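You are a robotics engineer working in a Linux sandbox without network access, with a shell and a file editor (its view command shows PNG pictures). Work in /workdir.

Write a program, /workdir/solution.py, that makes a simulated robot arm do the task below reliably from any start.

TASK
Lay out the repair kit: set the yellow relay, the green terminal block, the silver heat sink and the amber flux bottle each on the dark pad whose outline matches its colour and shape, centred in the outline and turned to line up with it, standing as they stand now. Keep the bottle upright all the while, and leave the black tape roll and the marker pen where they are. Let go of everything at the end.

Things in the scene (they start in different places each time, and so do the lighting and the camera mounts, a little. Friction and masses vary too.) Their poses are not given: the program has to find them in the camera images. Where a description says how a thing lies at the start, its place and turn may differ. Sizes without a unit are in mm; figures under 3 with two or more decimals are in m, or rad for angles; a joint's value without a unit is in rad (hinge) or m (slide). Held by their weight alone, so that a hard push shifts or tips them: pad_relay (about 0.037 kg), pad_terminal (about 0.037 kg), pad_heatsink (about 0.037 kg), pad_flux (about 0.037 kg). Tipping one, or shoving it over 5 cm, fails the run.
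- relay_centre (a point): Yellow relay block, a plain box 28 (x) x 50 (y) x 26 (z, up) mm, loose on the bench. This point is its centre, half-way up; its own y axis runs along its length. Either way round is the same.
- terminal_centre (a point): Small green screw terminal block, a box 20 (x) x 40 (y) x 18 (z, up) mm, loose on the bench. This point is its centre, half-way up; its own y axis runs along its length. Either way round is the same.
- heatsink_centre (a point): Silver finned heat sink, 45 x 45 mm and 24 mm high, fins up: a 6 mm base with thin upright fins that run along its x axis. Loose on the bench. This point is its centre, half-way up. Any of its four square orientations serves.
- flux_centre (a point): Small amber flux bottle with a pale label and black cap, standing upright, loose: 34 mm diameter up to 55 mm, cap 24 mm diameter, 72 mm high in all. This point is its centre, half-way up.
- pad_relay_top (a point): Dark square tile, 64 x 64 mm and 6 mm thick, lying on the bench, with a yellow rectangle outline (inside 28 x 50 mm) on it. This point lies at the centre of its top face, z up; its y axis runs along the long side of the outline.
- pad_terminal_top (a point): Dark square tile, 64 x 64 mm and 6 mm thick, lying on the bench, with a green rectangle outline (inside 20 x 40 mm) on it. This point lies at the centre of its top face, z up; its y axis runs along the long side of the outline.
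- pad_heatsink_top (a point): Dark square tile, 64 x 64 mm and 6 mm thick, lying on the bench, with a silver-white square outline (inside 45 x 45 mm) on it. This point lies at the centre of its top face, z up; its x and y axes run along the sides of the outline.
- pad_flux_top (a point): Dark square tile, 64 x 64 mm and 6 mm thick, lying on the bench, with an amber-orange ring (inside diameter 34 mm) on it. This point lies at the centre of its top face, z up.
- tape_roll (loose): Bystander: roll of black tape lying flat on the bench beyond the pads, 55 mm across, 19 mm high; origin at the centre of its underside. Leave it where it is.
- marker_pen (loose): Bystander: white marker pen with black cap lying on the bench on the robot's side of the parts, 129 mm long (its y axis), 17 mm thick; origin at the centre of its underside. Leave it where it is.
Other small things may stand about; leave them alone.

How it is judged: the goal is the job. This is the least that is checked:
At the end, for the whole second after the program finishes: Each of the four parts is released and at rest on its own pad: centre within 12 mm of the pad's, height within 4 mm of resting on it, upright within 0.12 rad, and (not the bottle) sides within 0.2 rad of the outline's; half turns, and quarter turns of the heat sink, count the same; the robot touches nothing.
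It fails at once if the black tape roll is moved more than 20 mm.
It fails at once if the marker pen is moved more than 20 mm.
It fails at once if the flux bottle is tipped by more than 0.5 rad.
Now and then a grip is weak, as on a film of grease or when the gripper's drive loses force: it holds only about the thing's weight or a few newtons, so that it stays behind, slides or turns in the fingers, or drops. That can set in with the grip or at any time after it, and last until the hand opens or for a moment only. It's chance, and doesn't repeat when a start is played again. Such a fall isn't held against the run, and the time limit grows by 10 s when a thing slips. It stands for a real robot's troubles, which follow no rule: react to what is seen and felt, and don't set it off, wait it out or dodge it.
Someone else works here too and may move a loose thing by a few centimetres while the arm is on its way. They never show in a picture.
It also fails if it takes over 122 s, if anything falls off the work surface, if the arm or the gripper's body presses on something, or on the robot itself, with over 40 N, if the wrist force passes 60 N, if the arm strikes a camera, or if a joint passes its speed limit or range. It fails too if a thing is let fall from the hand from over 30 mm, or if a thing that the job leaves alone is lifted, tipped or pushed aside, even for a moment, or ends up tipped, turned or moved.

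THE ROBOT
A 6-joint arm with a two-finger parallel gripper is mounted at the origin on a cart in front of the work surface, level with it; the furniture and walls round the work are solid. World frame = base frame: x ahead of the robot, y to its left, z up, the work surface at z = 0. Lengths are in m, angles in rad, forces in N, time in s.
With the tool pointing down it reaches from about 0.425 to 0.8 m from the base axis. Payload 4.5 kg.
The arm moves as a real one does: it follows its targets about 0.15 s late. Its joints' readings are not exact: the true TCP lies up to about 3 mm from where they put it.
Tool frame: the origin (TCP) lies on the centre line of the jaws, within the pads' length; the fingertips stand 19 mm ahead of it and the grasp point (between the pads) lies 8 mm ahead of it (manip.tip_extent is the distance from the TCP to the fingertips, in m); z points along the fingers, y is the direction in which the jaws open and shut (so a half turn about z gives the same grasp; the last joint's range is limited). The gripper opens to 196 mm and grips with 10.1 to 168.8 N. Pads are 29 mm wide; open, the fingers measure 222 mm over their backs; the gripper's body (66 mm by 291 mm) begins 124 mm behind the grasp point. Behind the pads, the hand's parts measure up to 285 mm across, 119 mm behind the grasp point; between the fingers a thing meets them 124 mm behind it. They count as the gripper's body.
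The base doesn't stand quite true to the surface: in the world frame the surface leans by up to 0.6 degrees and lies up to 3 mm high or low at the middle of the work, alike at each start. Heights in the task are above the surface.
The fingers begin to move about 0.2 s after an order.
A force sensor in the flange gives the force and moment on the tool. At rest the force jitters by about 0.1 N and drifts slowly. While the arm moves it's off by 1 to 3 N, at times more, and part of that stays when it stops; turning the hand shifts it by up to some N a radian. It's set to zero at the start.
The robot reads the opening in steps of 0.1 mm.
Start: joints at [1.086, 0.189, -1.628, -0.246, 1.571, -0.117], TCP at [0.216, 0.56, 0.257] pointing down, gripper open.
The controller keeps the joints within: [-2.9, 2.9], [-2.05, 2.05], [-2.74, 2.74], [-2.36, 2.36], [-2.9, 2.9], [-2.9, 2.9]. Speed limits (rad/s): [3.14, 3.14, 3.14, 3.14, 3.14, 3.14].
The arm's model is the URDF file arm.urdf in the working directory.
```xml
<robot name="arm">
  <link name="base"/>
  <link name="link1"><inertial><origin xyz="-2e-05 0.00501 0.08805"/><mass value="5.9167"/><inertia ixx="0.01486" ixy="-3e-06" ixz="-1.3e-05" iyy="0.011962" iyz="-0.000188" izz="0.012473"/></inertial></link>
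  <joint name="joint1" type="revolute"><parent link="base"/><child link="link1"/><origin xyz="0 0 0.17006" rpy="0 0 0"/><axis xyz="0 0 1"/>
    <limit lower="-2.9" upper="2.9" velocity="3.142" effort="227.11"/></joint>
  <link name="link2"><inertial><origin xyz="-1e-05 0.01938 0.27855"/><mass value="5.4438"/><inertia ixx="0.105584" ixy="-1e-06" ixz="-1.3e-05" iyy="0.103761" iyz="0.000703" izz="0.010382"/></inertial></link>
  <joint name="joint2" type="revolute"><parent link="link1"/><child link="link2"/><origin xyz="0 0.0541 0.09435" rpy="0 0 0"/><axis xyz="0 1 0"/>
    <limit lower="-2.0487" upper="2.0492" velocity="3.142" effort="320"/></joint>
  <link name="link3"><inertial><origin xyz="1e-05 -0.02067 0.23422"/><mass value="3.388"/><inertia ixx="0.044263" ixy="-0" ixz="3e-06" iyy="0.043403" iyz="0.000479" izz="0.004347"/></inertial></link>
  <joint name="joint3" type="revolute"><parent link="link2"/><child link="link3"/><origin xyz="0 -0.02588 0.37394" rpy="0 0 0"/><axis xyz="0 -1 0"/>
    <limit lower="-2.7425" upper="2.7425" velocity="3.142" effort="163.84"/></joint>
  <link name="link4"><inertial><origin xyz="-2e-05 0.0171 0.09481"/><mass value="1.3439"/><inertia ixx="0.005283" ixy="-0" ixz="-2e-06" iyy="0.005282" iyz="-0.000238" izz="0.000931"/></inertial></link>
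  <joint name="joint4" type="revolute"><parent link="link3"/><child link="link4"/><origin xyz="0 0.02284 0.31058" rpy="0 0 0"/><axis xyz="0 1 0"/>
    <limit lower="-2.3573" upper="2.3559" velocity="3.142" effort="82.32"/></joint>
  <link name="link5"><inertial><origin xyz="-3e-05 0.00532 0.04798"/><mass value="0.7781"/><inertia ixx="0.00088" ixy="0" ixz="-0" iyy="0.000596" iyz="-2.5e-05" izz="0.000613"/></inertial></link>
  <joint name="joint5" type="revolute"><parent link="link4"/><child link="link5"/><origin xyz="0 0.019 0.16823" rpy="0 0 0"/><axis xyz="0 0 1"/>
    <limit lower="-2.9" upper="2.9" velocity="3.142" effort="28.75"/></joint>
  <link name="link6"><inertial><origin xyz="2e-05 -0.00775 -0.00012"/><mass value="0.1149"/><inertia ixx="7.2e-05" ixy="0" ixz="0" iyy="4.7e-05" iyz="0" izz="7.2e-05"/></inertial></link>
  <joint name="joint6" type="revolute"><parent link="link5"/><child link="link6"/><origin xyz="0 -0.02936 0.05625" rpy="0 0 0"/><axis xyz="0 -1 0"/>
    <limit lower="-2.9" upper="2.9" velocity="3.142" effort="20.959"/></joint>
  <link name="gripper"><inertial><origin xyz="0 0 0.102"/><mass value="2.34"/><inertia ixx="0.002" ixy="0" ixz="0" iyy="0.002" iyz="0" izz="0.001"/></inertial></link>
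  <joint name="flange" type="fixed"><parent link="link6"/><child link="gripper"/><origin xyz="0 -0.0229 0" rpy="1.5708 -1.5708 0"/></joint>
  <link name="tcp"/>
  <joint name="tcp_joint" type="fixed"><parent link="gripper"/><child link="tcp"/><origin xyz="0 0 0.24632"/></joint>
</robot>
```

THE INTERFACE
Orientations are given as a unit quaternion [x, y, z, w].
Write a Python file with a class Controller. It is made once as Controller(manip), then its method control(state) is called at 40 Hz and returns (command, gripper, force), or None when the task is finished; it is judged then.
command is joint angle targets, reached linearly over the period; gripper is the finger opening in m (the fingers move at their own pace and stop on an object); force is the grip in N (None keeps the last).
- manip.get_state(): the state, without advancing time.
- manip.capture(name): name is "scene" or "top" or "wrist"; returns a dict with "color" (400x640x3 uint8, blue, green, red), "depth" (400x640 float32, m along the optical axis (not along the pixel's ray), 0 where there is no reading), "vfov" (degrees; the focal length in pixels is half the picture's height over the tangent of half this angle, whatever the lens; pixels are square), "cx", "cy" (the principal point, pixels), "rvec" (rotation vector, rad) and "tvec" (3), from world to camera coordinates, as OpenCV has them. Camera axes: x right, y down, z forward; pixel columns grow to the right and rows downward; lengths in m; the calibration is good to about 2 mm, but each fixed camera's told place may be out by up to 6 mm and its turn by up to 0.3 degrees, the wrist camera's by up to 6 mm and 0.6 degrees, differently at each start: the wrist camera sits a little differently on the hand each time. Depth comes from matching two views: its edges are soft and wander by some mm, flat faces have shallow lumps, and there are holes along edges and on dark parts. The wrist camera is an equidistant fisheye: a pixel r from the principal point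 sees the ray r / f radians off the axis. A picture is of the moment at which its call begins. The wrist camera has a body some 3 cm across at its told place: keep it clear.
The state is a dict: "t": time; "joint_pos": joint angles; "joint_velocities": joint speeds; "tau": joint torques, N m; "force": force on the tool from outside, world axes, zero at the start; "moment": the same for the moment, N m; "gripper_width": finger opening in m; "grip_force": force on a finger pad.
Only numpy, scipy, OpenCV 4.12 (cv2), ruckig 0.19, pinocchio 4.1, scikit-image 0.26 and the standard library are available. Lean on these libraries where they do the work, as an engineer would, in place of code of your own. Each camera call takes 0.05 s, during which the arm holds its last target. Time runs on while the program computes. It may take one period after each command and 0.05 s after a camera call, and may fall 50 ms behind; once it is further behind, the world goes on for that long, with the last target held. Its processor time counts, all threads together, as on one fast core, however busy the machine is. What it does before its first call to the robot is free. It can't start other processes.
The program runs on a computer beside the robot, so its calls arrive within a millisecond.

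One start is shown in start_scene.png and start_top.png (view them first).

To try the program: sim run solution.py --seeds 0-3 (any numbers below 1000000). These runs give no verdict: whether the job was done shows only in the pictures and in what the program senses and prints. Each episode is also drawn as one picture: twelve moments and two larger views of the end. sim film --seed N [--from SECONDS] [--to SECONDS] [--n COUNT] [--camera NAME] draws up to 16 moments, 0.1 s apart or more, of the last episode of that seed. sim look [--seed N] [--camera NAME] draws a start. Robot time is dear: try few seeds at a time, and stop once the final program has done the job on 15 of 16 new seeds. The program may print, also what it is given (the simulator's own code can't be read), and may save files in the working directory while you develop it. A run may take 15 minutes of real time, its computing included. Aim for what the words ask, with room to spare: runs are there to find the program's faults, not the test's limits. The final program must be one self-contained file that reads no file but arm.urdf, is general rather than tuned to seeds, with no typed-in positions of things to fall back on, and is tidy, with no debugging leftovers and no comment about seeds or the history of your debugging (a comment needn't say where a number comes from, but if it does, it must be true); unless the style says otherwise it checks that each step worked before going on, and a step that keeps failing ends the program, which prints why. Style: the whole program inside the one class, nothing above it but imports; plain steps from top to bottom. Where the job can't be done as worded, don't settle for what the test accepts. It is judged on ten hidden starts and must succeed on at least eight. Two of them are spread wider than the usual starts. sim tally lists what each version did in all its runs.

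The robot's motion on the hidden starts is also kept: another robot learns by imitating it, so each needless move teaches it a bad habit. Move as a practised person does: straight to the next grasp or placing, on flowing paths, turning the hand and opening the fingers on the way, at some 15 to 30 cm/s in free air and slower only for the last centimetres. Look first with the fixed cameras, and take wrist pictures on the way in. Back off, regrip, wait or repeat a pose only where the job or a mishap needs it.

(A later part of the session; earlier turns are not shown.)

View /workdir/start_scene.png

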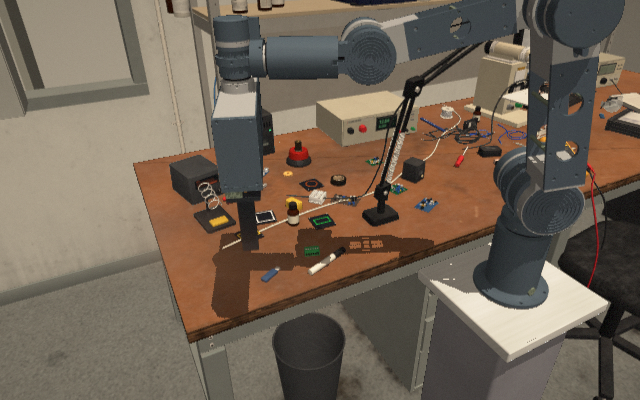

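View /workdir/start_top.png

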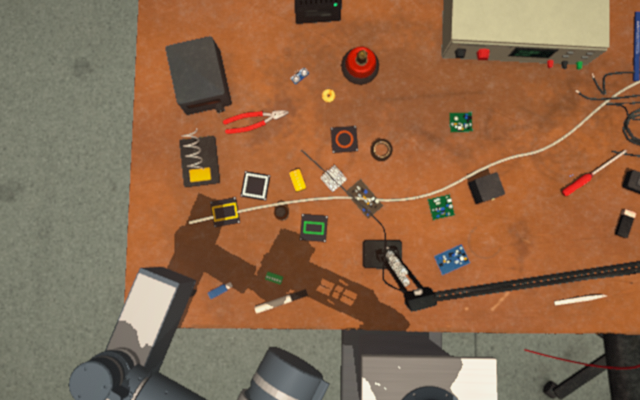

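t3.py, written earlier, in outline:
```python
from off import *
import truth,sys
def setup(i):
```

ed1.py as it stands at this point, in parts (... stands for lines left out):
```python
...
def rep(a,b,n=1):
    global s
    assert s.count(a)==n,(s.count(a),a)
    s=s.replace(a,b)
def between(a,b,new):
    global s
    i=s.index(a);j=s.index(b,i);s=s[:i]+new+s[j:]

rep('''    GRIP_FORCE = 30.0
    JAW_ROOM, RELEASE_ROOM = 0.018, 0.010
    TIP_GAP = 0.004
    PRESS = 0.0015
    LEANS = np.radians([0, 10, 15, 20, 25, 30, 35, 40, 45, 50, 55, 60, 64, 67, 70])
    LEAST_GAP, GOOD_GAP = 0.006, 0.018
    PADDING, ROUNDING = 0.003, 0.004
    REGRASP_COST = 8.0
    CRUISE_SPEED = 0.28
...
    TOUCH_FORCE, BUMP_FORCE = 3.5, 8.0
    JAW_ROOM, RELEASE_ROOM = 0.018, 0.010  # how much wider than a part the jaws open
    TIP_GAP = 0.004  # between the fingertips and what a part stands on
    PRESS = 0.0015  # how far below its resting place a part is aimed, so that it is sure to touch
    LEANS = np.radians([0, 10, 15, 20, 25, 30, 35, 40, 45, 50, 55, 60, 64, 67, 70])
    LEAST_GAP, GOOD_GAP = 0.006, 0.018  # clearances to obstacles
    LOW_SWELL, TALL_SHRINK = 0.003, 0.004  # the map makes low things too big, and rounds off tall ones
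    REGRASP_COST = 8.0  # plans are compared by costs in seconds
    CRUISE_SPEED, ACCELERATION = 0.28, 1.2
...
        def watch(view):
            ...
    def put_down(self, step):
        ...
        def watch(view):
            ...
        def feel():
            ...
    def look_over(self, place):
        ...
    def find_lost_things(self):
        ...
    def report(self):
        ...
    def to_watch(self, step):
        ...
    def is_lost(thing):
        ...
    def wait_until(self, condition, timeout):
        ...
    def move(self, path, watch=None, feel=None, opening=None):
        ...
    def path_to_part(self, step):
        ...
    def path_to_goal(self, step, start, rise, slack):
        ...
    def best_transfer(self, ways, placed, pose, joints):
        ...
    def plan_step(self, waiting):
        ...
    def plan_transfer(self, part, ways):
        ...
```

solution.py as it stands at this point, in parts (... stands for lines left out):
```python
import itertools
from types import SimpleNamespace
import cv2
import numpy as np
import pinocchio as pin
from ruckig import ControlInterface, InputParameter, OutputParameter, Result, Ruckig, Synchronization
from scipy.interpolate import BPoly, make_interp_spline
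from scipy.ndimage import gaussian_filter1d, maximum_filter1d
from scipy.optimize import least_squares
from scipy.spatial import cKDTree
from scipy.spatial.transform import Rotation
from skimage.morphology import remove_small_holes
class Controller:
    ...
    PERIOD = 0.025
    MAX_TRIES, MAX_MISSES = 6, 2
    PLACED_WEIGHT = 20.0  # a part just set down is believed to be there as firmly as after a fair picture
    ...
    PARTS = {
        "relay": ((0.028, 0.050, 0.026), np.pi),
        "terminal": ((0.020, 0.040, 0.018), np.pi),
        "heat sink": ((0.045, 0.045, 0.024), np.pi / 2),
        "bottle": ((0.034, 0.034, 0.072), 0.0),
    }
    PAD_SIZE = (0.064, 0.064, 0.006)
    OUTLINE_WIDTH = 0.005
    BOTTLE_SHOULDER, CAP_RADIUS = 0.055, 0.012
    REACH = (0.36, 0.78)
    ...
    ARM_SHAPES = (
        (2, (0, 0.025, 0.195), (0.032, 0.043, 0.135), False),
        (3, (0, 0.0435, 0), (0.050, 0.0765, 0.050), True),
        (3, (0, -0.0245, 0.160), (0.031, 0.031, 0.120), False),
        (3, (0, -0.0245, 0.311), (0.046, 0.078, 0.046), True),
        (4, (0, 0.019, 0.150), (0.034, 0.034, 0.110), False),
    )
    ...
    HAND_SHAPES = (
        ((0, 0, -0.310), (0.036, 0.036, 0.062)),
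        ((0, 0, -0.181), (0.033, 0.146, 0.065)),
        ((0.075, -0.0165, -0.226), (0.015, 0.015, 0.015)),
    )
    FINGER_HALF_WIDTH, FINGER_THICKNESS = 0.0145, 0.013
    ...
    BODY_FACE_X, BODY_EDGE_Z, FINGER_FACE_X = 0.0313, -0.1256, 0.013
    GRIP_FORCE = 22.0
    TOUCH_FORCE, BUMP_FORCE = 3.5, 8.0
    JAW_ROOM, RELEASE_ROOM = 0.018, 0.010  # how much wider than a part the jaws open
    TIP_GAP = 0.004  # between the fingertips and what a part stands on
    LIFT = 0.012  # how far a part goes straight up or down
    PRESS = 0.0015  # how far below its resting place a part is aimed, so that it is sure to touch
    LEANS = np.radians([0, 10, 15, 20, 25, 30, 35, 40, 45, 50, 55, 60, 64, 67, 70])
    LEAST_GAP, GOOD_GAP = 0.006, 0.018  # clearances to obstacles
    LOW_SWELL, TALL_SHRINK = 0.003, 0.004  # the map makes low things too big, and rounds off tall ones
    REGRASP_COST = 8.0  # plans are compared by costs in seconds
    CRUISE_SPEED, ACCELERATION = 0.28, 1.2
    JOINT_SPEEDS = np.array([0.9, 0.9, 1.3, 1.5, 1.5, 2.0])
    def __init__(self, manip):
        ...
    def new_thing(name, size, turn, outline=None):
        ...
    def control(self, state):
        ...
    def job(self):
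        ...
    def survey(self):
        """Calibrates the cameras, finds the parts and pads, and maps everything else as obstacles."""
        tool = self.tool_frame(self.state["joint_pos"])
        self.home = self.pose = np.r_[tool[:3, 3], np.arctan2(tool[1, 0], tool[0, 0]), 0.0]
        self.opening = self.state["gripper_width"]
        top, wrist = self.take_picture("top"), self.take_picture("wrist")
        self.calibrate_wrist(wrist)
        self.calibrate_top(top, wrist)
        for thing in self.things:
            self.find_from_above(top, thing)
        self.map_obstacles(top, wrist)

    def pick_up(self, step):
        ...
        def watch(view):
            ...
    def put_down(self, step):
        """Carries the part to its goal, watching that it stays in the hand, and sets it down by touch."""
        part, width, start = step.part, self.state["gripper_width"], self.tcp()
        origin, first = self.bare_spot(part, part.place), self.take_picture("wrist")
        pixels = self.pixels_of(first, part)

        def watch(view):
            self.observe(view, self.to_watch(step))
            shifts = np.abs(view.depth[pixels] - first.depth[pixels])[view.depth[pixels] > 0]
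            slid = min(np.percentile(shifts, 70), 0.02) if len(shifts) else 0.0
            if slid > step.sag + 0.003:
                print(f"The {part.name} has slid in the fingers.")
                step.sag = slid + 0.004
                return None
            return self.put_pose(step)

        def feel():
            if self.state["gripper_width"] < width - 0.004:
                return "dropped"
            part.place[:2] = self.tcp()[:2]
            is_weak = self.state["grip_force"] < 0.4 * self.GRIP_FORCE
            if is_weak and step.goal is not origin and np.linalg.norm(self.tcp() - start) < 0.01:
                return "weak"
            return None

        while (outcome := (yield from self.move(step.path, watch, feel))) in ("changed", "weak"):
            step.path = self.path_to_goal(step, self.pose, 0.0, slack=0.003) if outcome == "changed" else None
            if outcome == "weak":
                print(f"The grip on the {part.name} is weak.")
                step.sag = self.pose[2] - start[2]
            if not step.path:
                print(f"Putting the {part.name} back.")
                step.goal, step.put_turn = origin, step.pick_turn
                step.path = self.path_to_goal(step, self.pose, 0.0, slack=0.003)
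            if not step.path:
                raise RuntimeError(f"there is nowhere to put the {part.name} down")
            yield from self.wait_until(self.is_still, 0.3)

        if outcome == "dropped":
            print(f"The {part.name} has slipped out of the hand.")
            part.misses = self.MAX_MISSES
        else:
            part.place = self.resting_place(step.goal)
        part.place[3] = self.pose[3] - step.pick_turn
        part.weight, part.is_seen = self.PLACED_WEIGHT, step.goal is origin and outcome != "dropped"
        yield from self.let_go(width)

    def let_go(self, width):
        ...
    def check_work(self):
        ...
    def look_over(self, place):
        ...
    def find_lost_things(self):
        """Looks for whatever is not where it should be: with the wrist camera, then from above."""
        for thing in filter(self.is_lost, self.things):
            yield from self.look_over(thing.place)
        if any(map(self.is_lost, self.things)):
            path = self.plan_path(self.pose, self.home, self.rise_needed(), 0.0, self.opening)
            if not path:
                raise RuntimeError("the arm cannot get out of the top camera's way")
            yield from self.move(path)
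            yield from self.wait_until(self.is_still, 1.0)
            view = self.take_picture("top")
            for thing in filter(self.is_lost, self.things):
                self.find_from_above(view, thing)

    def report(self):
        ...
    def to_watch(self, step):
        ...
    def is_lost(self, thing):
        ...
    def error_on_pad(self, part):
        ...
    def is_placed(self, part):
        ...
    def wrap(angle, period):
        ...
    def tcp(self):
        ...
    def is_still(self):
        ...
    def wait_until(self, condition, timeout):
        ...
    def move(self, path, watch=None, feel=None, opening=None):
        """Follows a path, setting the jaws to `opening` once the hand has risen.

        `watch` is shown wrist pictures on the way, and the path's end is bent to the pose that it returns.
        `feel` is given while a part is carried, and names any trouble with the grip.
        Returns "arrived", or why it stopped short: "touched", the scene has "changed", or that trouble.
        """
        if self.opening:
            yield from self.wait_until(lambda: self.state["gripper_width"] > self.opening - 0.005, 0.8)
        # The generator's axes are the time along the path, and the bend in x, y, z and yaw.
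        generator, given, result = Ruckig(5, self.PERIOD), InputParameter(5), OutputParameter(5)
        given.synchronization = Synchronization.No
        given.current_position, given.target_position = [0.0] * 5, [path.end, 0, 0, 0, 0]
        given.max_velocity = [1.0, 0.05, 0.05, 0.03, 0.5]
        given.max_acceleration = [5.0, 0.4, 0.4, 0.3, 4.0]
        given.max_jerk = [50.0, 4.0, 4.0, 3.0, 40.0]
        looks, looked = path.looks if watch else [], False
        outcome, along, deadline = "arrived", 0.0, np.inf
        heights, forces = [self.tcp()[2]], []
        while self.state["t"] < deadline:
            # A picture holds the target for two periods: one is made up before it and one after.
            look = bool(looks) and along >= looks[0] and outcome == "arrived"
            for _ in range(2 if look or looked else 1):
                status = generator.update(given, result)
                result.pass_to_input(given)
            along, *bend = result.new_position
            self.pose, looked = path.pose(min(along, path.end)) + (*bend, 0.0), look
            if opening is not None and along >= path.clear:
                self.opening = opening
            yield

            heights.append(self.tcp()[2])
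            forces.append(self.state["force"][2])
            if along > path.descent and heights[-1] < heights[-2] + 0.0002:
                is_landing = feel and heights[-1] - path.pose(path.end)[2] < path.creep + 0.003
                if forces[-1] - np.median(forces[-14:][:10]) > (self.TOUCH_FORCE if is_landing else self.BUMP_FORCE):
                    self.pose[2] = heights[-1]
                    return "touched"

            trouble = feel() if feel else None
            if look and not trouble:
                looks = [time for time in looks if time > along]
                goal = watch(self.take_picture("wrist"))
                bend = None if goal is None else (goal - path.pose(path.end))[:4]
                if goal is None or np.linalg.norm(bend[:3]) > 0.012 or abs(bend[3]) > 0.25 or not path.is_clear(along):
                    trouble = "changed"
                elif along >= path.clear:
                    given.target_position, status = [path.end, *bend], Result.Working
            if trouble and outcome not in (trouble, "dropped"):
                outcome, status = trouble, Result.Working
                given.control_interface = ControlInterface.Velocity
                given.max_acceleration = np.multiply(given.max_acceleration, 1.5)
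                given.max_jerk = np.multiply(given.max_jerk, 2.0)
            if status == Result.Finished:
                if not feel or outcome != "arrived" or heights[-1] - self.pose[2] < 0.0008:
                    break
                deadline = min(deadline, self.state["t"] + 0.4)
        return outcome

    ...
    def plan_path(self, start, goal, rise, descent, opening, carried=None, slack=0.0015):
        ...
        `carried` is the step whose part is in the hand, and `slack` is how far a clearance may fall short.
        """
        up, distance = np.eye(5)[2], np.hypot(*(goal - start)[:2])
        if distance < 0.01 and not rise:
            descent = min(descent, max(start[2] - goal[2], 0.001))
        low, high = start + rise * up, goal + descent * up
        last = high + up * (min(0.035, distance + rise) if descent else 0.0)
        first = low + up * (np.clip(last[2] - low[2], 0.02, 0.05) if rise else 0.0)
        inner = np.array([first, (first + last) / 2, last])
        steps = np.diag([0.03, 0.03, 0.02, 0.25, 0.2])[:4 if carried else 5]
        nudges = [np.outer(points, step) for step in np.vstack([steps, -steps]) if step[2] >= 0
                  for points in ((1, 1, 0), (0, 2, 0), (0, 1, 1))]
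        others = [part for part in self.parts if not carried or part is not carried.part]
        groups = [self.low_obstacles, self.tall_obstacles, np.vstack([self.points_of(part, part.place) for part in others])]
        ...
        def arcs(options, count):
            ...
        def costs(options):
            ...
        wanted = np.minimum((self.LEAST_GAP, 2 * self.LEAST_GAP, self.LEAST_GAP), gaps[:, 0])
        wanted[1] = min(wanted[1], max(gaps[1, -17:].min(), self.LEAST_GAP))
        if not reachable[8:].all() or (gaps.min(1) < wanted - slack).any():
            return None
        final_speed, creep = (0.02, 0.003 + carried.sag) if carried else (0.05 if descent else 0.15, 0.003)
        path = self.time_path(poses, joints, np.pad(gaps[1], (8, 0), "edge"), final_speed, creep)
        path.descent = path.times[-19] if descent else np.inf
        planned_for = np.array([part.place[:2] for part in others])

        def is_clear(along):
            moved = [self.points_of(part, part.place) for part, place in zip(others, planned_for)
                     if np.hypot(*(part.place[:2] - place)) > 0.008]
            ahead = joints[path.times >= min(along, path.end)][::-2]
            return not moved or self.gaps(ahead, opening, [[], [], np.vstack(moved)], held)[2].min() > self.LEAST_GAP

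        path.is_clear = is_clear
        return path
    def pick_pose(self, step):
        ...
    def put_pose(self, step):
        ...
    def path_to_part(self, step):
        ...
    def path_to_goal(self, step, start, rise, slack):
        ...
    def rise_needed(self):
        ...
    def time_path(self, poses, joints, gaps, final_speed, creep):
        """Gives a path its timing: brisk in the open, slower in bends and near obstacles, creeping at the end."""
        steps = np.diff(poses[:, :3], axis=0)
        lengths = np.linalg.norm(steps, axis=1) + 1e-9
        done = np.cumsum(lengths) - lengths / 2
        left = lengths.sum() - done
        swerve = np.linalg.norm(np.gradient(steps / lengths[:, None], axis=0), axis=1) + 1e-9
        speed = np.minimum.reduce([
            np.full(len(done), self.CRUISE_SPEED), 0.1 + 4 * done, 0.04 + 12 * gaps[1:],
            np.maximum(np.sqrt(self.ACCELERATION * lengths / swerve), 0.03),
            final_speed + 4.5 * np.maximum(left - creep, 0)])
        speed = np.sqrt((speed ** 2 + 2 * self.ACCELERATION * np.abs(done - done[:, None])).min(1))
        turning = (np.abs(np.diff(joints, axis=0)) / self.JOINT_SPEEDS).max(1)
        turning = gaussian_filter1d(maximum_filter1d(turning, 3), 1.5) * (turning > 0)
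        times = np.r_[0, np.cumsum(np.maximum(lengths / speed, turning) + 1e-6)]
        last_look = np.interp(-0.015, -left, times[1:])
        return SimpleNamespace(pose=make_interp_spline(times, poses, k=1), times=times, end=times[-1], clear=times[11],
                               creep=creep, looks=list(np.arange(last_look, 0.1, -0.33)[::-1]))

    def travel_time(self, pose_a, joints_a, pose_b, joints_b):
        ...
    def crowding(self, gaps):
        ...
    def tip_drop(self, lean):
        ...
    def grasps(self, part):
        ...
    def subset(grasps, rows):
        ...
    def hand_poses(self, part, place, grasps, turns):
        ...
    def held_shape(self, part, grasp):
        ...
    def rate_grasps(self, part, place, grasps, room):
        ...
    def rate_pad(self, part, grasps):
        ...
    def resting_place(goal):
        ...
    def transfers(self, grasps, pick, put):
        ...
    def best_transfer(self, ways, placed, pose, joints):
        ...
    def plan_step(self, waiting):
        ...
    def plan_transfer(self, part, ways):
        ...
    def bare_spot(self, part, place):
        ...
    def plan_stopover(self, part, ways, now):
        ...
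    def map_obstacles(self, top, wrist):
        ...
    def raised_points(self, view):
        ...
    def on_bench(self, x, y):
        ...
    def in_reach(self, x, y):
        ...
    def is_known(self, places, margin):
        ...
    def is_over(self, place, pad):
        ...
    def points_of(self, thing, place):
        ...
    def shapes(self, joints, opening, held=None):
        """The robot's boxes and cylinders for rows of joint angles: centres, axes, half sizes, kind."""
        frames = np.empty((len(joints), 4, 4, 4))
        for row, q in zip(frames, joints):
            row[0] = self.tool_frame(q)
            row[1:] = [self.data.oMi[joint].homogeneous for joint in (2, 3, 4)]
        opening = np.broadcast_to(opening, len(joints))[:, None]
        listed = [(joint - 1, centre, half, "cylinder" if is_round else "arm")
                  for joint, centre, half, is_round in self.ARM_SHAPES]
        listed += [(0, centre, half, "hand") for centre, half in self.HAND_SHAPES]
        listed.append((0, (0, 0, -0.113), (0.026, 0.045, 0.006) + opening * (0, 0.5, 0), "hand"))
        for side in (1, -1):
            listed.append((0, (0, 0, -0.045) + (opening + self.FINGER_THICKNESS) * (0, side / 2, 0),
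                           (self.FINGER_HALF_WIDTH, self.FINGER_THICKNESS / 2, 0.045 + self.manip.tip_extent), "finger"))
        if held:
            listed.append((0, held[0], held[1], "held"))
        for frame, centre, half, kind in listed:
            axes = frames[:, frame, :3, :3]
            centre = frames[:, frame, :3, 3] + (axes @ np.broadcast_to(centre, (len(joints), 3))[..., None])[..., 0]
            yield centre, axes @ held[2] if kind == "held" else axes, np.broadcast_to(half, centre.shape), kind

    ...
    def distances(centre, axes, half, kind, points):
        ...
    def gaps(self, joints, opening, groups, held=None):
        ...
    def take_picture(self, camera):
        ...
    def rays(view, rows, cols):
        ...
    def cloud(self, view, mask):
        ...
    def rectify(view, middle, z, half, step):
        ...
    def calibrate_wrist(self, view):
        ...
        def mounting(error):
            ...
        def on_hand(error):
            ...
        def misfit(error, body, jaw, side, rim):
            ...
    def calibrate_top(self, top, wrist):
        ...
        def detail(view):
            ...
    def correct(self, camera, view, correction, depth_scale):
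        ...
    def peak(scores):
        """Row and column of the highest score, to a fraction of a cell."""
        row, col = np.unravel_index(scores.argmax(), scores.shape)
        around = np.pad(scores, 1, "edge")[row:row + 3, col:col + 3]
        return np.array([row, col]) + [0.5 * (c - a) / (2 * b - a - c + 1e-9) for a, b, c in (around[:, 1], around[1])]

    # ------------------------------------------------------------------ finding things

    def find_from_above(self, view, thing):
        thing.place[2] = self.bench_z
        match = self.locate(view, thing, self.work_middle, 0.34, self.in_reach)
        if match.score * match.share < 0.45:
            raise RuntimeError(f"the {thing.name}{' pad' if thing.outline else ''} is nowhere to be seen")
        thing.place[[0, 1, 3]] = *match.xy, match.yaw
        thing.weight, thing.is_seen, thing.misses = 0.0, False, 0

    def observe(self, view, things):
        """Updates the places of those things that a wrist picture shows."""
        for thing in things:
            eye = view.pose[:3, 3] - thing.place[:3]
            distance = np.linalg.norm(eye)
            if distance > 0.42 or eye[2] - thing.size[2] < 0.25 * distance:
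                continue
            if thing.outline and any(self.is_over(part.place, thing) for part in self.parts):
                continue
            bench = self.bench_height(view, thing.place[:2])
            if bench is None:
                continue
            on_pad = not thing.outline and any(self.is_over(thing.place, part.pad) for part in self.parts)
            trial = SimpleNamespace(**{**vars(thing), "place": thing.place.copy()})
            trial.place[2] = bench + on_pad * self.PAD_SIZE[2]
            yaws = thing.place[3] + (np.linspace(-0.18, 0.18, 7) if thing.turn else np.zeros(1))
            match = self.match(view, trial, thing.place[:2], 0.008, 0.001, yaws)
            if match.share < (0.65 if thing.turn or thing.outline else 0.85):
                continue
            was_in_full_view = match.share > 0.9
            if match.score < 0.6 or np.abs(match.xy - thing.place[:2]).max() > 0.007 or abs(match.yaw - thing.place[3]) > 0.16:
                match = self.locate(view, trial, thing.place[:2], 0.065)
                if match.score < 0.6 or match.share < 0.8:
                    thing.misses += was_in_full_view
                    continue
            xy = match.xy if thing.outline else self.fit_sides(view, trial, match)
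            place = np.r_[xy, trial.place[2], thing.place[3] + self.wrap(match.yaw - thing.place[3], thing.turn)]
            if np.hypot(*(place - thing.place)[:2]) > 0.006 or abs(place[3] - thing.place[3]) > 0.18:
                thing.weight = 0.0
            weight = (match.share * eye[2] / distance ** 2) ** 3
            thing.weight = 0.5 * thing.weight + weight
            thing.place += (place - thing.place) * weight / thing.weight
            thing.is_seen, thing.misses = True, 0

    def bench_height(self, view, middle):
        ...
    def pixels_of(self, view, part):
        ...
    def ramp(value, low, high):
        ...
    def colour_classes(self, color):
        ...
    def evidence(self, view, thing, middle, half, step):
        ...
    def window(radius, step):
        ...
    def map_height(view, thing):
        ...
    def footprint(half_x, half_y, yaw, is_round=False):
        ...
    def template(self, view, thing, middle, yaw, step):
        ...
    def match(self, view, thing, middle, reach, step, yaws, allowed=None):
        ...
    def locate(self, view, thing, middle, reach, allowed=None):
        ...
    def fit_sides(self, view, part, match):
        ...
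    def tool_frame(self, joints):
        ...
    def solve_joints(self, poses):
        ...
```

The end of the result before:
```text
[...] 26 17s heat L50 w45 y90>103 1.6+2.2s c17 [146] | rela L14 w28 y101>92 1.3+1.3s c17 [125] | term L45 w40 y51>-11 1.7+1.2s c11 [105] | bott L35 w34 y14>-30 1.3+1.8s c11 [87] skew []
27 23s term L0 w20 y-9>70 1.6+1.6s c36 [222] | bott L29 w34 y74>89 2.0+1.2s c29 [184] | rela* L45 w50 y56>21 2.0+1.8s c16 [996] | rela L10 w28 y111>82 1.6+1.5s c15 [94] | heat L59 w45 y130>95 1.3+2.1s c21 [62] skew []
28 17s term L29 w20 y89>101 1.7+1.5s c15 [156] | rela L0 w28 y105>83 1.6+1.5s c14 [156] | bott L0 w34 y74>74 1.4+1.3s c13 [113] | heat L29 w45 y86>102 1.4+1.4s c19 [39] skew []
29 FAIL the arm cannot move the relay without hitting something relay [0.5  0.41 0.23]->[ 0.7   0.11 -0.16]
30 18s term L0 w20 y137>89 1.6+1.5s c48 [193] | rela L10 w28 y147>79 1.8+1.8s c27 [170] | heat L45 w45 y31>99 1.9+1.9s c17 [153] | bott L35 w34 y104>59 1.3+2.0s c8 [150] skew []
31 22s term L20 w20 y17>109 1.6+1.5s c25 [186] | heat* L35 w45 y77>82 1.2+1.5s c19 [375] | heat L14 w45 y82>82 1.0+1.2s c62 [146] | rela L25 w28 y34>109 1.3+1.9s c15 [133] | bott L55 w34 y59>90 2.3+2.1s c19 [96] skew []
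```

```bash
cd /workdir && export OMP_NUM_THREADS=1 OPENBLAS_NUM_THREADS=1 && cat > t10.py <<'E'
from t3 import *
R=[]
for i in range(32):
    c=setup(i);top=c.take_picture('top');w=c.take_picture('wrist');row=[]
    if i==0: print(c.work_middle,w.pose[:3,3])
    for t in c.things:
        p=t.place.copy()
        a=c.locate(top,t,c.work_middle,.41,c.in_reach)
        b=c.locate(top,t,c.work_middle,.41,lambda x,y:c.in_reach(x,y)&(np.hypot(x-p[0],y-p[1])>.05))
        d=c.locate(w,t,w.pose[:2,3],.25,c.in_reach)
        row.append((np.hypot(*(a.xy-p[:2])),a.score*a.share,b.score*b.share,np.hypot(*(d.xy-p[:2])),d.score*d.share,np.abs(p[:2]-w.pose[:2,3]).max()))
    R.append(row)
R=np.array(R)
for k,t in enumerate(c.things):
    r=R[:,k];near=r[:,5]<.23;good=r[:,3]<.008
    print(t.name,bool(t.outline),'top err %.3f min score %.2f, false max %.2f'%(r[:,0].max(),r[:,1].min(),r[:,2].max()),'| wrist near',near.sum(),'good',(near&good).sum(),np.sort(r[near&good,4])[:4].round(2),'false',np.sort(r[r[:,3]>.03,4])[-3:].round(2))
E
python3 t10.py
```

```text
[0.5316 0.2775] [0.226  0.6389 0.4827]
relay True top err 0.000 min score 0.72, false max 0.26 | wrist near 1 good 1 [0.86] false [0.18 0.24 0.27]
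terminal True top err 0.000 min score 0.77, false max 0.55 | wrist near 3 good 3 [0.88 0.89 0.89] false [0.27 0.3  0.3 ]
heat sink True top err 0.000 min score 0.74, false max 0.35 | wrist near 2 good 2 [0.77 0.84] false [0.38 0.4  0.45]
bottle True top err 0.000 min score 0.66, false max 0.32 | wrist near 2 good 2 [0.6  0.85] false [0.25 0.25 0.26]
relay False top err 0.000 min score 0.82, false max 0.48 | wrist near 1 good 1 [0.83] false [0.26 0.27 0.27]
terminal False top err 0.000 min score 0.82, false max 0.56 | wrist near 6 good 6 [0.65 0.65 0.76 0.8 ] false [0.29 0.33 0.34]
heat sink False top err 0.000 min score 0.77, false max 0.65 | wrist near 5 good 4 [0.3  0.41 0.6  0.69] false [0.32 0.33 0.35]
bottle False top err 0.000 min score 0.65, false max 0.35 | wrist near 5 good 3 [0.25 0.64 0.68] false [0.22 0.22 0.23]
```

```bash
cd /workdir && cat > ed2.py <<'E'
exec(open('ed1.py').read().split("rep('''    GRIP_FORCE")[0])
between('''        def feel():''','''        if outcome == "dropped":''','''        def feel():
            if self.state["gripper_width"] < 0.012:
                return "dropped"
            part.place[:2] = self.tcp()[:2]
            has_narrowed = self.state["gripper_width"] < width - 0.004 and step.sag < overlap
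            if has_narrowed:
                step.sag = overlap
            is_weak = has_narrowed or self.state["grip_force"] < 0.4 * self.GRIP_FORCE
            if is_weak and step.goal is not origin and np.hypot(*(self.tcp() - start)[:2]) < 0.03:
                return "weak"
            return "changed" if has_narrowed else None

        while (outcome := (yield from self.move(step.path, watch, feel))) in ("changed", "weak"):
            step.path = self.path_to_goal(step, self.pose, 0.0, slack=0.003) if outcome == "changed" else None
            if outcome == "weak":
                print(f"The grip on the {part.name} is weak.")
                step.sag = min(self.pose[2] - start[2], overlap)
            if not step.path:
                print(f"Putting the {part.name} back.")
                step.goal, step.put_turn = origin, step.pick_turn
                step.path = self.path_to_goal(step, self.pose, 0.0, slack=0.003)
            if not step.path:
                raise RuntimeError(f"there is nowhere to put the {part.name} down")
            yield from self.wait_until(self.is_still, 0.3)

''')
rep('''        """Carries the part to its goal, watching that it stays in the hand, and sets it down by touch."""
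        part, width, start = step.part, self.state["gripper_width"], self.tcp()
        origin, first = self.bare_spot(part, part.place), self.take_picture("wrist")
        pixels = self.pixels_of(first, part)
''','''        """Carries the part to its goal, watching that it stays in the hand, and sets it down by touch.

        `step.sag` is how far the part may have slid down in the fingers, and so how early it may touch.
        """
        part, width, start = step.part, self.state["gripper_width"], self.tcp()
        origin, first = self.bare_spot(part, part.place), self.take_picture("wrist")
        pixels, overlap = self.pixels_of(first, part), part.size[2] - step.grasp.tip_height[0]
''')
rep('''        first = low + up * (np.clip''','''        if carried and not rise:
            last[2] = min(last[2], max(start[2], high[2]))
        first = low + up * (np.clip''')
between('    def find_from_above(','    def observe(','''    def search(self, thing, top, wrist):
        """Searches the whole work area from above, and with the wrist camera the part that the hand hides."""
        thing.place[2] = self.bench_z
        matches = [self.locate(top, thing, self.work_middle, 0.4, self.in_reach)]
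        if matches[0].score * matches[0].share < 0.7:
            matches.append(self.locate(wrist, thing, wrist.pose[:2, 3], 0.25, self.in_reach))
        match = max(matches, key=lambda match: match.score * match.share)
        if match.score * match.share < 0.5:
            raise RuntimeError(f"the {thing.name}{' pad' if thing.outline else ''} is nowhere to be seen")
        thing.place[[0, 1, 3]] = *match.xy, match.yaw
        thing.weight, thing.is_seen, thing.misses = 0.0, False, 0

''')
rep("            self.find_from_above(top, thing)","            self.search(thing, top, wrist)")
rep('''            view = self.take_picture("top")
            for thing in filter(self.is_lost, self.things):
                self.find_from_above(view, thing)''','''            top, wrist = self.take_picture("top"), self.take_picture("wrist")
            for thing in filter(self.is_lost, self.things):
                self.search(thing, top, wrist)''')
open('solution.py','w').write(s)
E
python3 ed2.py && awk 'length>120{print FILENAME": "FNR": "length": "$0}' solution.py
```

```text
solution.py: 373: 124:         groups = [self.low_obstacles, self.tall_obstacles, np.vstack([self.points_of(part, part.place) for part in others])]
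solution.py: 398: 127:         poses = np.vstack([np.linspace(start, low, 8, endpoint=False), arcs([inner], 65)[:-1, 0], np.linspace(high, goal, 17)])
solution.py: 516: 121:         pads = [self.points_of(other.pad, other.pad.place) for other in self.parts if not self.is_over(place, other.pad)]
solution.py: 548: 122:         carry = self.travel_time(pick.poses[:, :, None], pick.joints[:, :, None], put.poses[:, None], put.joints[:, None])
solution.py: 621: 122:         detour = 1.2 * np.linalg.norm(spots - part.place[:2], axis=1) + np.linalg.norm(spots - part.pad.place[:2], axis=1)
solution.py: 734: 121:                            (self.FINGER_HALF_WIDTH, self.FINGER_THICKNESS / 2, 0.045 + self.manip.tip_extent), "finger"))
solution.py: 769: 128:             near = np.nonzero(((points > (centre - extent).min(0) - far) & (points < (centre + extent).max(0) + far)).all(1))[0]
solution.py: 936: 127:             if match.score < 0.6 or np.abs(match.xy - thing.place[:2]).max() > 0.007 or abs(match.yaw - thing.place[3]) > 0.16:
solution.py: 1036: 122:             shapes = [self.footprint(*(half + 2 * self.OUTLINE_WIDTH if is_round else thing.size[:2] / 2), yaw, is_round),
```

```bash
cd /workdir && cat > ed3.py <<'E'
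exec(open('ed1.py').read().split("rep('''    GRIP_FORCE")[0])
rep("step.sag = min(self.pose[2] - start[2], overlap)","step.sag = np.clip(self.pose[2] - start[2], step.sag, overlap)")
rep('''        groups = [self.low_obstacles, self.tall_obstacles, np.vstack([self.points_of(part, part.place) for part in others])]
''','''        groups = [self.low_obstacles, self.tall_obstacles,
                  np.vstack([self.points_of(part, part.place) for part in others])]
''')
between('''        poses = np.vstack([np.linspace(start, low, 8''','''        planned_for =''','''        rising, sinking = 8, 17
        poses = np.vstack([np.linspace(start, low, rising, endpoint=False), arcs([inner], 65)[:-1, 0],
                           np.linspace(high, goal, sinking)])
        joints, reachable = self.solve_joints(poses)
        gaps = self.gaps(joints[rising:], opening, groups, held)
        # Tall things get twice the room, unless the path's own ends are nearer to them than that.
        wanted = np.minimum((self.LEAST_GAP, 2 * self.LEAST_GAP, self.LEAST_GAP), gaps[:, 0])
        wanted[1] = min(wanted[1], max(gaps[1, -sinking:].min(), self.LEAST_GAP))
        if not reachable[rising:].all() or (gaps.min(1) < wanted - slack).any():
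            return None
        final_speed, creep = (0.02, 0.003 + carried.sag) if carried else (0.05 if descent else 0.15, 0.003)
        path = self.time_path(poses, joints, np.pad(gaps[1], (rising, 0), "edge"), final_speed, creep)
        path.risen, path.sinking = path.times[rising + 3], path.times[-sinking - 2] if descent else np.inf
''')
rep("along > path.descent","along > path.sinking")
rep("along >= path.clear","along >= path.risen",2)
rep('''times=times, end=times[-1], clear=times[11],
                               creep=creep, looks=''','''times=times, end=times[-1], creep=creep,
                               looks=''')
rep('''        def is_clear(along):
''','''        def is_clear(along):
            """Whether the rest of the path still misses the parts that have been seen to move."""
''')
rep('''        pads = [self.points_of(other.pad, other.pad.place) for other in self.parts if not self.is_over(place, other.pad)]
''','''        pads = [self.points_of(other.pad, other.pad.place) for other in self.parts
                if not self.is_over(place, other.pad)]
''')
rep('''        carry = self.travel_time(pick.poses[:, :, None], pick.joints[:, :, None], put.poses[:, None], put.joints[:, None])
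''','''        carry = self.travel_time(pick.poses[:, :, None], pick.joints[:, :, None],
                                 put.poses[:, None], put.joints[:, None])
''')
rep('''        detour = 1.2 * np.linalg.norm(spots - part.place[:2], axis=1) + np.linalg.norm(spots - part.pad.place[:2], axis=1)
''','''        detour = 1.2 * np.hypot(*(spots - part.place[:2]).T) + np.hypot(*(spots - part.pad.place[:2]).T)
''')
rep('''        for side in (1, -1):
            listed.append((0, (0, 0, -0.045) + (opening + self.FINGER_THICKNESS) * (0, side / 2, 0),
                           (self.FINGER_HALF_WIDTH, self.FINGER_THICKNESS / 2, 0.045 + self.manip.tip_extent), "finger"))
''','''        finger = self.FINGER_HALF_WIDTH, self.FINGER_THICKNESS / 2, 0.045 + self.manip.tip_extent
        for side in (0.5, -0.5):
            listed.append((0, (0, 0, -0.045) + (opening + self.FINGER_THICKNESS) * (0, side, 0), finger, "finger"))
''')
rep('''            near = np.nonzero(((points > (centre - extent).min(0) - far) & (points < (centre + extent).max(0) + far)).all(1))[0]
''','''            lowest, highest = (centre - extent).min(0) - far, (centre + extent).max(0) + far
            near = np.nonzero(((points > lowest) & (points < highest)).all(1))[0]
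''')
rep('''            if match.score < 0.6 or np.abs(match.xy - thing.place[:2]).max() > 0.007 or abs(match.yaw - thing.place[3]) > 0.16:
''','''            has_moved = np.abs(match.xy - thing.place[:2]).max() > 0.007 or abs(match.yaw - thing.place[3]) > 0.16
            if has_moved or match.score < 0.6:
''')
rep('''            shapes = [self.footprint(*(half + 2 * self.OUTLINE_WIDTH if is_round else thing.size[:2] / 2), yaw, is_round),
                      self.footprint(*(half + self.OUTLINE_WIDTH), yaw, is_round), self.footprint(*half, yaw, is_round)]
''','''            around = half + 2 * self.OUTLINE_WIDTH if is_round else thing.size[:2] / 2
            shapes = [self.footprint(*size, yaw, is_round) for size in (around, half + self.OUTLINE_WIDTH, half)]
''')
open('solution.py','w').write(s)
E
python3 ed3.py && awk 'length>120{print FILENAME": "FNR": "length": "$0}' solution.py; sed -n 14,350p solution.py
```

```text


class Controller:
    """Sets four parts on their pads, keeping the whole arm clear of what stands on the bench.

    A hand pose is (x, y, z, yaw, lean): the jaws always shut along a level line, and the hand
    leans about that line towards its camera. Leaning lets the arm reach round tall things.
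    A part is put down with the lean it was picked up with, so it stays upright.
    """

    PERIOD = 0.025
    MAX_TRIES, MAX_MISSES = 6, 2
    PLACED_WEIGHT = 20.0  # a part just set down is believed to be there as firmly as after a fair picture

    # name: (size along x, y and z, turn after which it looks the same; 0 for a round thing)
    PARTS = {
        "relay": ((0.028, 0.050, 0.026), np.pi),
        "terminal": ((0.020, 0.040, 0.018), np.pi),
        "heat sink": ((0.045, 0.045, 0.024), np.pi / 2),
        "bottle": ((0.034, 0.034, 0.072), 0.0),
    }
    PAD_SIZE = (0.064, 0.064, 0.006)
    OUTLINE_WIDTH = 0.005
    BOTTLE_SHOULDER, CAP_RADIUS = 0.055, 0.012
    REACH = (0.36, 0.78)

    # The arm's shape: (joint whose frame it is in, centre, half sizes, is a cylinder about y).
    ARM_SHAPES = (
        (2, (0, 0.025, 0.195), (0.032, 0.043, 0.135), False),
        (3, (0, 0.0435, 0), (0.050, 0.0765, 0.050), True),
        (3, (0, -0.0245, 0.160), (0.031, 0.031, 0.120), False),
        (3, (0, -0.0245, 0.311), (0.046, 0.078, 0.046), True),
        (4, (0, 0.019, 0.150), (0.034, 0.034, 0.110), False),
    )
    # The hand's fixed shape in the tool frame, as (centre, half sizes): wrist, body, camera.
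    HAND_SHAPES = (
        ((0, 0, -0.310), (0.036, 0.036, 0.062)),
        ((0, 0, -0.181), (0.033, 0.146, 0.065)),
        ((0.075, -0.0165, -0.226), (0.015, 0.015, 0.015)),
    )
    FINGER_HALF_WIDTH, FINGER_THICKNESS = 0.0145, 0.013
    # Where the wrist camera sees the hand, in the tool frame.
    BODY_FACE_X, BODY_EDGE_Z, FINGER_FACE_X = 0.0313, -0.1256, 0.013

    GRIP_FORCE = 22.0
    TOUCH_FORCE, BUMP_FORCE = 3.5, 8.0
    JAW_ROOM, RELEASE_ROOM = 0.018, 0.010  # how much wider than a part the jaws open
    TIP_GAP = 0.004  # between the fingertips and what a part stands on
    LIFT = 0.012  # how far a part goes straight up or down
    PRESS = 0.0015  # how far below its resting place a part is aimed, so that it is sure to touch
    LEANS = np.radians([0, 10, 15, 20, 25, 30, 35, 40, 45, 50, 55, 60, 64, 67, 70])
    LEAST_GAP, GOOD_GAP = 0.006, 0.018  # clearances to obstacles
    LOW_SWELL, TALL_SHRINK = 0.003, 0.004  # the map makes low things too big, and rounds off tall ones
    REGRASP_COST = 8.0  # plans are compared by costs in seconds
    CRUISE_SPEED, ACCELERATION = 0.28, 1.2
    JOINT_SPEEDS = np.array([0.9, 0.9, 1.3, 1.5, 1.5, 2.0])

    def __init__(self, manip):
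        self.manip = manip
        self.model = pin.buildModelFromUrdf("arm.urdf")
        self.data = self.model.createData()
        self.tcp_frame = self.model.getFrameId("tcp")
        self.parts = [self.new_thing(name, size, turn) for name, (size, turn) in self.PARTS.items()]
        for part in self.parts:
            part.pad = self.new_thing(part.name, self.PAD_SIZE, part.turn, outline=tuple(part.size[:2]))
        self.things = [part.pad for part in self.parts] + self.parts
        self.corrections = {name: (np.eye(4), 1.0) for name in ("top", "wrist")}
        self.script = self.job()

    @staticmethod
    def new_thing(name, size, turn, outline=None):
        """A part, or with an outline its pad.

        `place` is x, y, height of the underside, and yaw; `weight` is how firmly that is believed.
        `is_seen` tells whether the wrist camera has confirmed it, `misses` how often it has failed to.
        """
        return SimpleNamespace(name=name, size=np.array(size), turn=turn, outline=outline, place=np.zeros(4),
                               skew=0.0, weight=0.0, is_seen=False, misses=0, tries=0)

    def control(self, state):
        self.state = state
        try:
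            next(self.script)
        except StopIteration:
            return None
        except RuntimeError as reason:
            print(f"Stopped: {reason}.")
            return None
        return self.solve_joints(self.pose[None])[0][0], self.opening, self.GRIP_FORCE

    # ------------------------------------------------------------------ the job

    def job(self):
        self.survey()
        while waiting := [part for part in self.parts if not self.is_placed(part)]:
            step = self.plan_step(waiting)
            step.part.tries += 1
            if step.part.tries > self.MAX_TRIES:
                raise RuntimeError(f"the {step.part.name} is not on its pad after {self.MAX_TRIES} tries")
            if (yield from self.pick_up(step)):
                yield from self.put_down(step)
            if all(map(self.is_placed, self.parts)):
                yield from self.check_work()
            yield from self.find_lost_things()
        self.report()

    def survey(self):
        """Calibrates the cameras, finds the parts and pads, and maps everything else as obstacles."""
        tool = self.tool_frame(self.state["joint_pos"])
        self.home = self.pose = np.r_[tool[:3, 3], np.arctan2(tool[1, 0], tool[0, 0]), 0.0]
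        self.opening = self.state["gripper_width"]
        top, wrist = self.take_picture("top"), self.take_picture("wrist")
        self.calibrate_wrist(wrist)
        self.calibrate_top(top, wrist)
        for thing in self.things:
            self.search(thing, top, wrist)
        self.map_obstacles(top, wrist)

    def pick_up(self, step):
        """Goes to the part, watching it on the way in, and grips it. Returns whether it is in the hand."""
        part, width = step.part, step.grasp.width[0]

        def watch(view):
            self.observe(view, self.to_watch(step) + [part])
            return None if self.is_lost(part) else self.pick_pose(step)

        outcome = yield from self.move(step.path, watch, opening=width + self.JAW_ROOM)
        if outcome != "arrived" or not part.is_seen:
            print(f"The {part.name} is not where it was expected: looking again.")
            if outcome != "changed":
                yield from self.look_over(part.place)
            return False

        self.opening = 0.0
        yield
        step.path = self.path_to_goal(step, self.pose, self.LIFT, slack=0.003)
        is_firm = yield from self.wait_until(lambda: self.state["grip_force"] > 0.8 * self.GRIP_FORCE, 0.8)
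        if not step.path or not is_firm or abs(self.state["gripper_width"] / width - 1) > 0.06:
            print(f"The grip on the {part.name} will not do: gripping again.")
            part.is_seen = False
            yield from self.let_go(width)
            return False
        return True

    def put_down(self, step):
        """Carries the part to its goal, watching that it stays in the hand, and sets it down by touch.

        `step.sag` is how far the part may have slid down in the fingers, and so how early it may touch.
        """
        part, width, start = step.part, self.state["gripper_width"], self.tcp()
        origin, first = self.bare_spot(part, part.place), self.take_picture("wrist")
        pixels, overlap = self.pixels_of(first, part), part.size[2] - step.grasp.tip_height[0]

        def watch(view):
            self.observe(view, self.to_watch(step))
            shifts = np.abs(view.depth[pixels] - first.depth[pixels])[view.depth[pixels] > 0]
            slid = min(np.percentile(shifts, 70), 0.02) if len(shifts) else 0.0
            if slid > step.sag + 0.003:
                print(f"The {part.name} has slid in the fingers.")
                step.sag = slid + 0.004
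                return None
            return self.put_pose(step)

        def feel():
            if self.state["gripper_width"] < 0.012:
                return "dropped"
            part.place[:2] = self.tcp()[:2]
            has_narrowed = self.state["gripper_width"] < width - 0.004 and step.sag < overlap
            if has_narrowed:
                step.sag = overlap
            is_weak = has_narrowed or self.state["grip_force"] < 0.4 * self.GRIP_FORCE
            if is_weak and step.goal is not origin and np.hypot(*(self.tcp() - start)[:2]) < 0.03:
                return "weak"
            return "changed" if has_narrowed else None

        while (outcome := (yield from self.move(step.path, watch, feel))) in ("changed", "weak"):
            step.path = self.path_to_goal(step, self.pose, 0.0, slack=0.003) if outcome == "changed" else None
            if outcome == "weak":
                print(f"The grip on the {part.name} is weak.")
                step.sag = np.clip(self.pose[2] - start[2], step.sag, overlap)
            if not step.path:
                print(f"Putting the {part.name} back.")
                step.goal, step.put_turn = origin, step.pick_turn
                step.path = self.path_to_goal(step, self.pose, 0.0, slack=0.003)
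            if not step.path:
                raise RuntimeError(f"there is nowhere to put the {part.name} down")
            yield from self.wait_until(self.is_still, 0.3)

        if outcome == "dropped":
            print(f"The {part.name} has slipped out of the hand.")
            part.misses = self.MAX_MISSES
        else:
            part.place = self.resting_place(step.goal)
        part.place[3] = self.pose[3] - step.pick_turn
        part.weight, part.is_seen = self.PLACED_WEIGHT, step.goal is origin and outcome != "dropped"
        yield from self.let_go(width)

    def let_go(self, width):
        self.opening = width + self.RELEASE_ROOM
        yield

    def check_work(self):
        """Lifts the hand clear and looks at the parts. One that has not been seen on its pad counts as lost."""
        yield from self.look_over(self.pose)
        for part in self.parts:
            if not part.is_seen:
                part.misses = self.MAX_MISSES

    def look_over(self, place):
        """Takes the hand to where the wrist camera has a good view of a place, and looks."""
        rise, facing = self.rise_needed(), np.array([np.cos(self.pose[3]), np.sin(self.pose[3])])
        height = max(self.pose[2] + rise + 0.01, self.bench_z + 0.09, self.bench_z + 0.16 - 0.1 * np.cos(self.pose[4]))
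        for extra, away in itertools.product((0.0, 0.04, -0.02), (0.0, 0.03, 0.06)):
            goal = np.r_[place[:2] + away * facing, height + extra, self.pose[3:]]
            if path := self.plan_path(self.pose, goal, rise, 0.0, self.opening):
                break
        else:
            return

        yield from self.move(path)
        yield from self.wait_until(lambda: abs(self.tcp()[2] - goal[2]) < 0.005, 0.3)
        self.observe(self.take_picture("wrist"), self.things)

    def find_lost_things(self):
        """Looks for whatever is not where it should be: with the wrist camera, then from above."""
        for thing in filter(self.is_lost, self.things):
            yield from self.look_over(thing.place)
        if any(map(self.is_lost, self.things)):
            path = self.plan_path(self.pose, self.home, self.rise_needed(), 0.0, self.opening)
            if not path:
                raise RuntimeError("the arm cannot get out of the top camera's way")
            yield from self.move(path)
            yield from self.wait_until(self.is_still, 1.0)
            top, wrist = self.take_picture("top"), self.take_picture("wrist")
            for thing in filter(self.is_lost, self.things):
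                self.search(thing, top, wrist)

    def report(self):
        for part in self.parts:
            distance, angle = self.error_on_pad(part)
            print(f"The {part.name} is on its pad, {distance * 1000:.1f} mm and {angle:.2f} rad off.")
            if part.pad.skew:
                print(f"It is {abs(part.pad.skew)} rad askew on purpose: the arm had no room to line it up.")

    def to_watch(self, step):
        """The things to keep an eye on while moving a part."""
        pads = [part.pad for part in self.parts if part is step.part or not part.pad.is_seen]
        return pads + [part for part in self.parts if part is not step.part]

    def is_lost(self, thing):
        return thing.misses >= self.MAX_MISSES

    def error_on_pad(self, part):
        """How far the part is from the middle of its pad, and how far turned from the outline."""
        error = part.place - part.pad.place
        return np.hypot(*error[:2]), abs(self.wrap(error[3], part.turn))

    def is_placed(self, part):
        distance, angle = self.error_on_pad(part)
        return distance < 0.006 and angle < 0.12 + abs(part.pad.skew) / 2

    @staticmethod
    def wrap(angle, period):
        return (angle + period / 2) % period - period / 2 if period else 0.0

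    # ------------------------------------------------------------------ moving

    def tcp(self):
        return self.tool_frame(self.state["joint_pos"])[:3, 3]

    def is_still(self):
        return np.abs(self.state["joint_velocities"]).max() < 0.04

    def wait_until(self, condition, timeout):
        deadline = self.state["t"] + timeout
        while not condition() and self.state["t"] < deadline:
            yield
        return condition()

    def move(self, path, watch=None, feel=None, opening=None):
        """Follows a path, setting the jaws to `opening` once the hand has risen.

        `watch` is shown wrist pictures on the way, and the path's end is bent to the pose that it returns.
        `feel` is given while a part is carried, and names any trouble with the grip.
        Returns "arrived", or why it stopped short: "touched", the scene has "changed", or that trouble.
        """
        if self.opening:
            yield from self.wait_until(lambda: self.state["gripper_width"] > self.opening - 0.005, 0.8)
        # The generator's axes are the time along the path, and the bend in x, y, z and yaw.
        generator, given, result = Ruckig(5, self.PERIOD), InputParameter(5), OutputParameter(5)
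        given.synchronization = Synchronization.No
        given.current_position, given.target_position = [0.0] * 5, [path.end, 0, 0, 0, 0]
        given.max_velocity = [1.0, 0.05, 0.05, 0.03, 0.5]
        given.max_acceleration = [5.0, 0.4, 0.4, 0.3, 4.0]
        given.max_jerk = [50.0, 4.0, 4.0, 3.0, 40.0]
        looks, looked = path.looks if watch else [], False
        outcome, along, deadline = "arrived", 0.0, np.inf
        heights, forces = [self.tcp()[2]], []
        while self.state["t"] < deadline:
            # A picture holds the target for two periods: one is made up before it and one after.
            look = bool(looks) and along >= looks[0] and outcome == "arrived"
            for _ in range(2 if look or looked else 1):
                status = generator.update(given, result)
                result.pass_to_input(given)
            along, *bend = result.new_position
            self.pose, looked = path.pose(min(along, path.end)) + (*bend, 0.0), look
            if opening is not None and along >= path.risen:
                self.opening = opening
            yield

            heights.append(self.tcp()[2])
            forces.append(self.state["force"][2])
            if along > path.sinking and heights[-1] < heights[-2] + 0.0002:
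                is_landing = feel and heights[-1] - path.pose(path.end)[2] < path.creep + 0.003
                if forces[-1] - np.median(forces[-14:][:10]) > (self.TOUCH_FORCE if is_landing else self.BUMP_FORCE):
                    self.pose[2] = heights[-1]
                    return "touched"

            trouble = feel() if feel else None
            if look and not trouble:
                looks = [time for time in looks if time > along]
                goal = watch(self.take_picture("wrist"))
                bend = None if goal is None else (goal - path.pose(path.end))[:4]
                if goal is None or np.linalg.norm(bend[:3]) > 0.012 or abs(bend[3]) > 0.25 or not path.is_clear(along):
                    trouble = "changed"
                elif along >= path.risen:
                    given.target_position, status = [path.end, *bend], Result.Working
            if trouble and outcome not in (trouble, "dropped"):
                outcome, status = trouble, Result.Working
                given.control_interface = ControlInterface.Velocity
                given.max_acceleration = np.multiply(given.max_acceleration, 1.5)
                given.max_jerk = np.multiply(given.max_jerk, 2.0)
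            if status == Result.Finished:
                if not feel or outcome != "arrived" or heights[-1] - self.pose[2] < 0.0008:
                    break
                deadline = min(deadline, self.state["t"] + 0.4)
        return outcome
```

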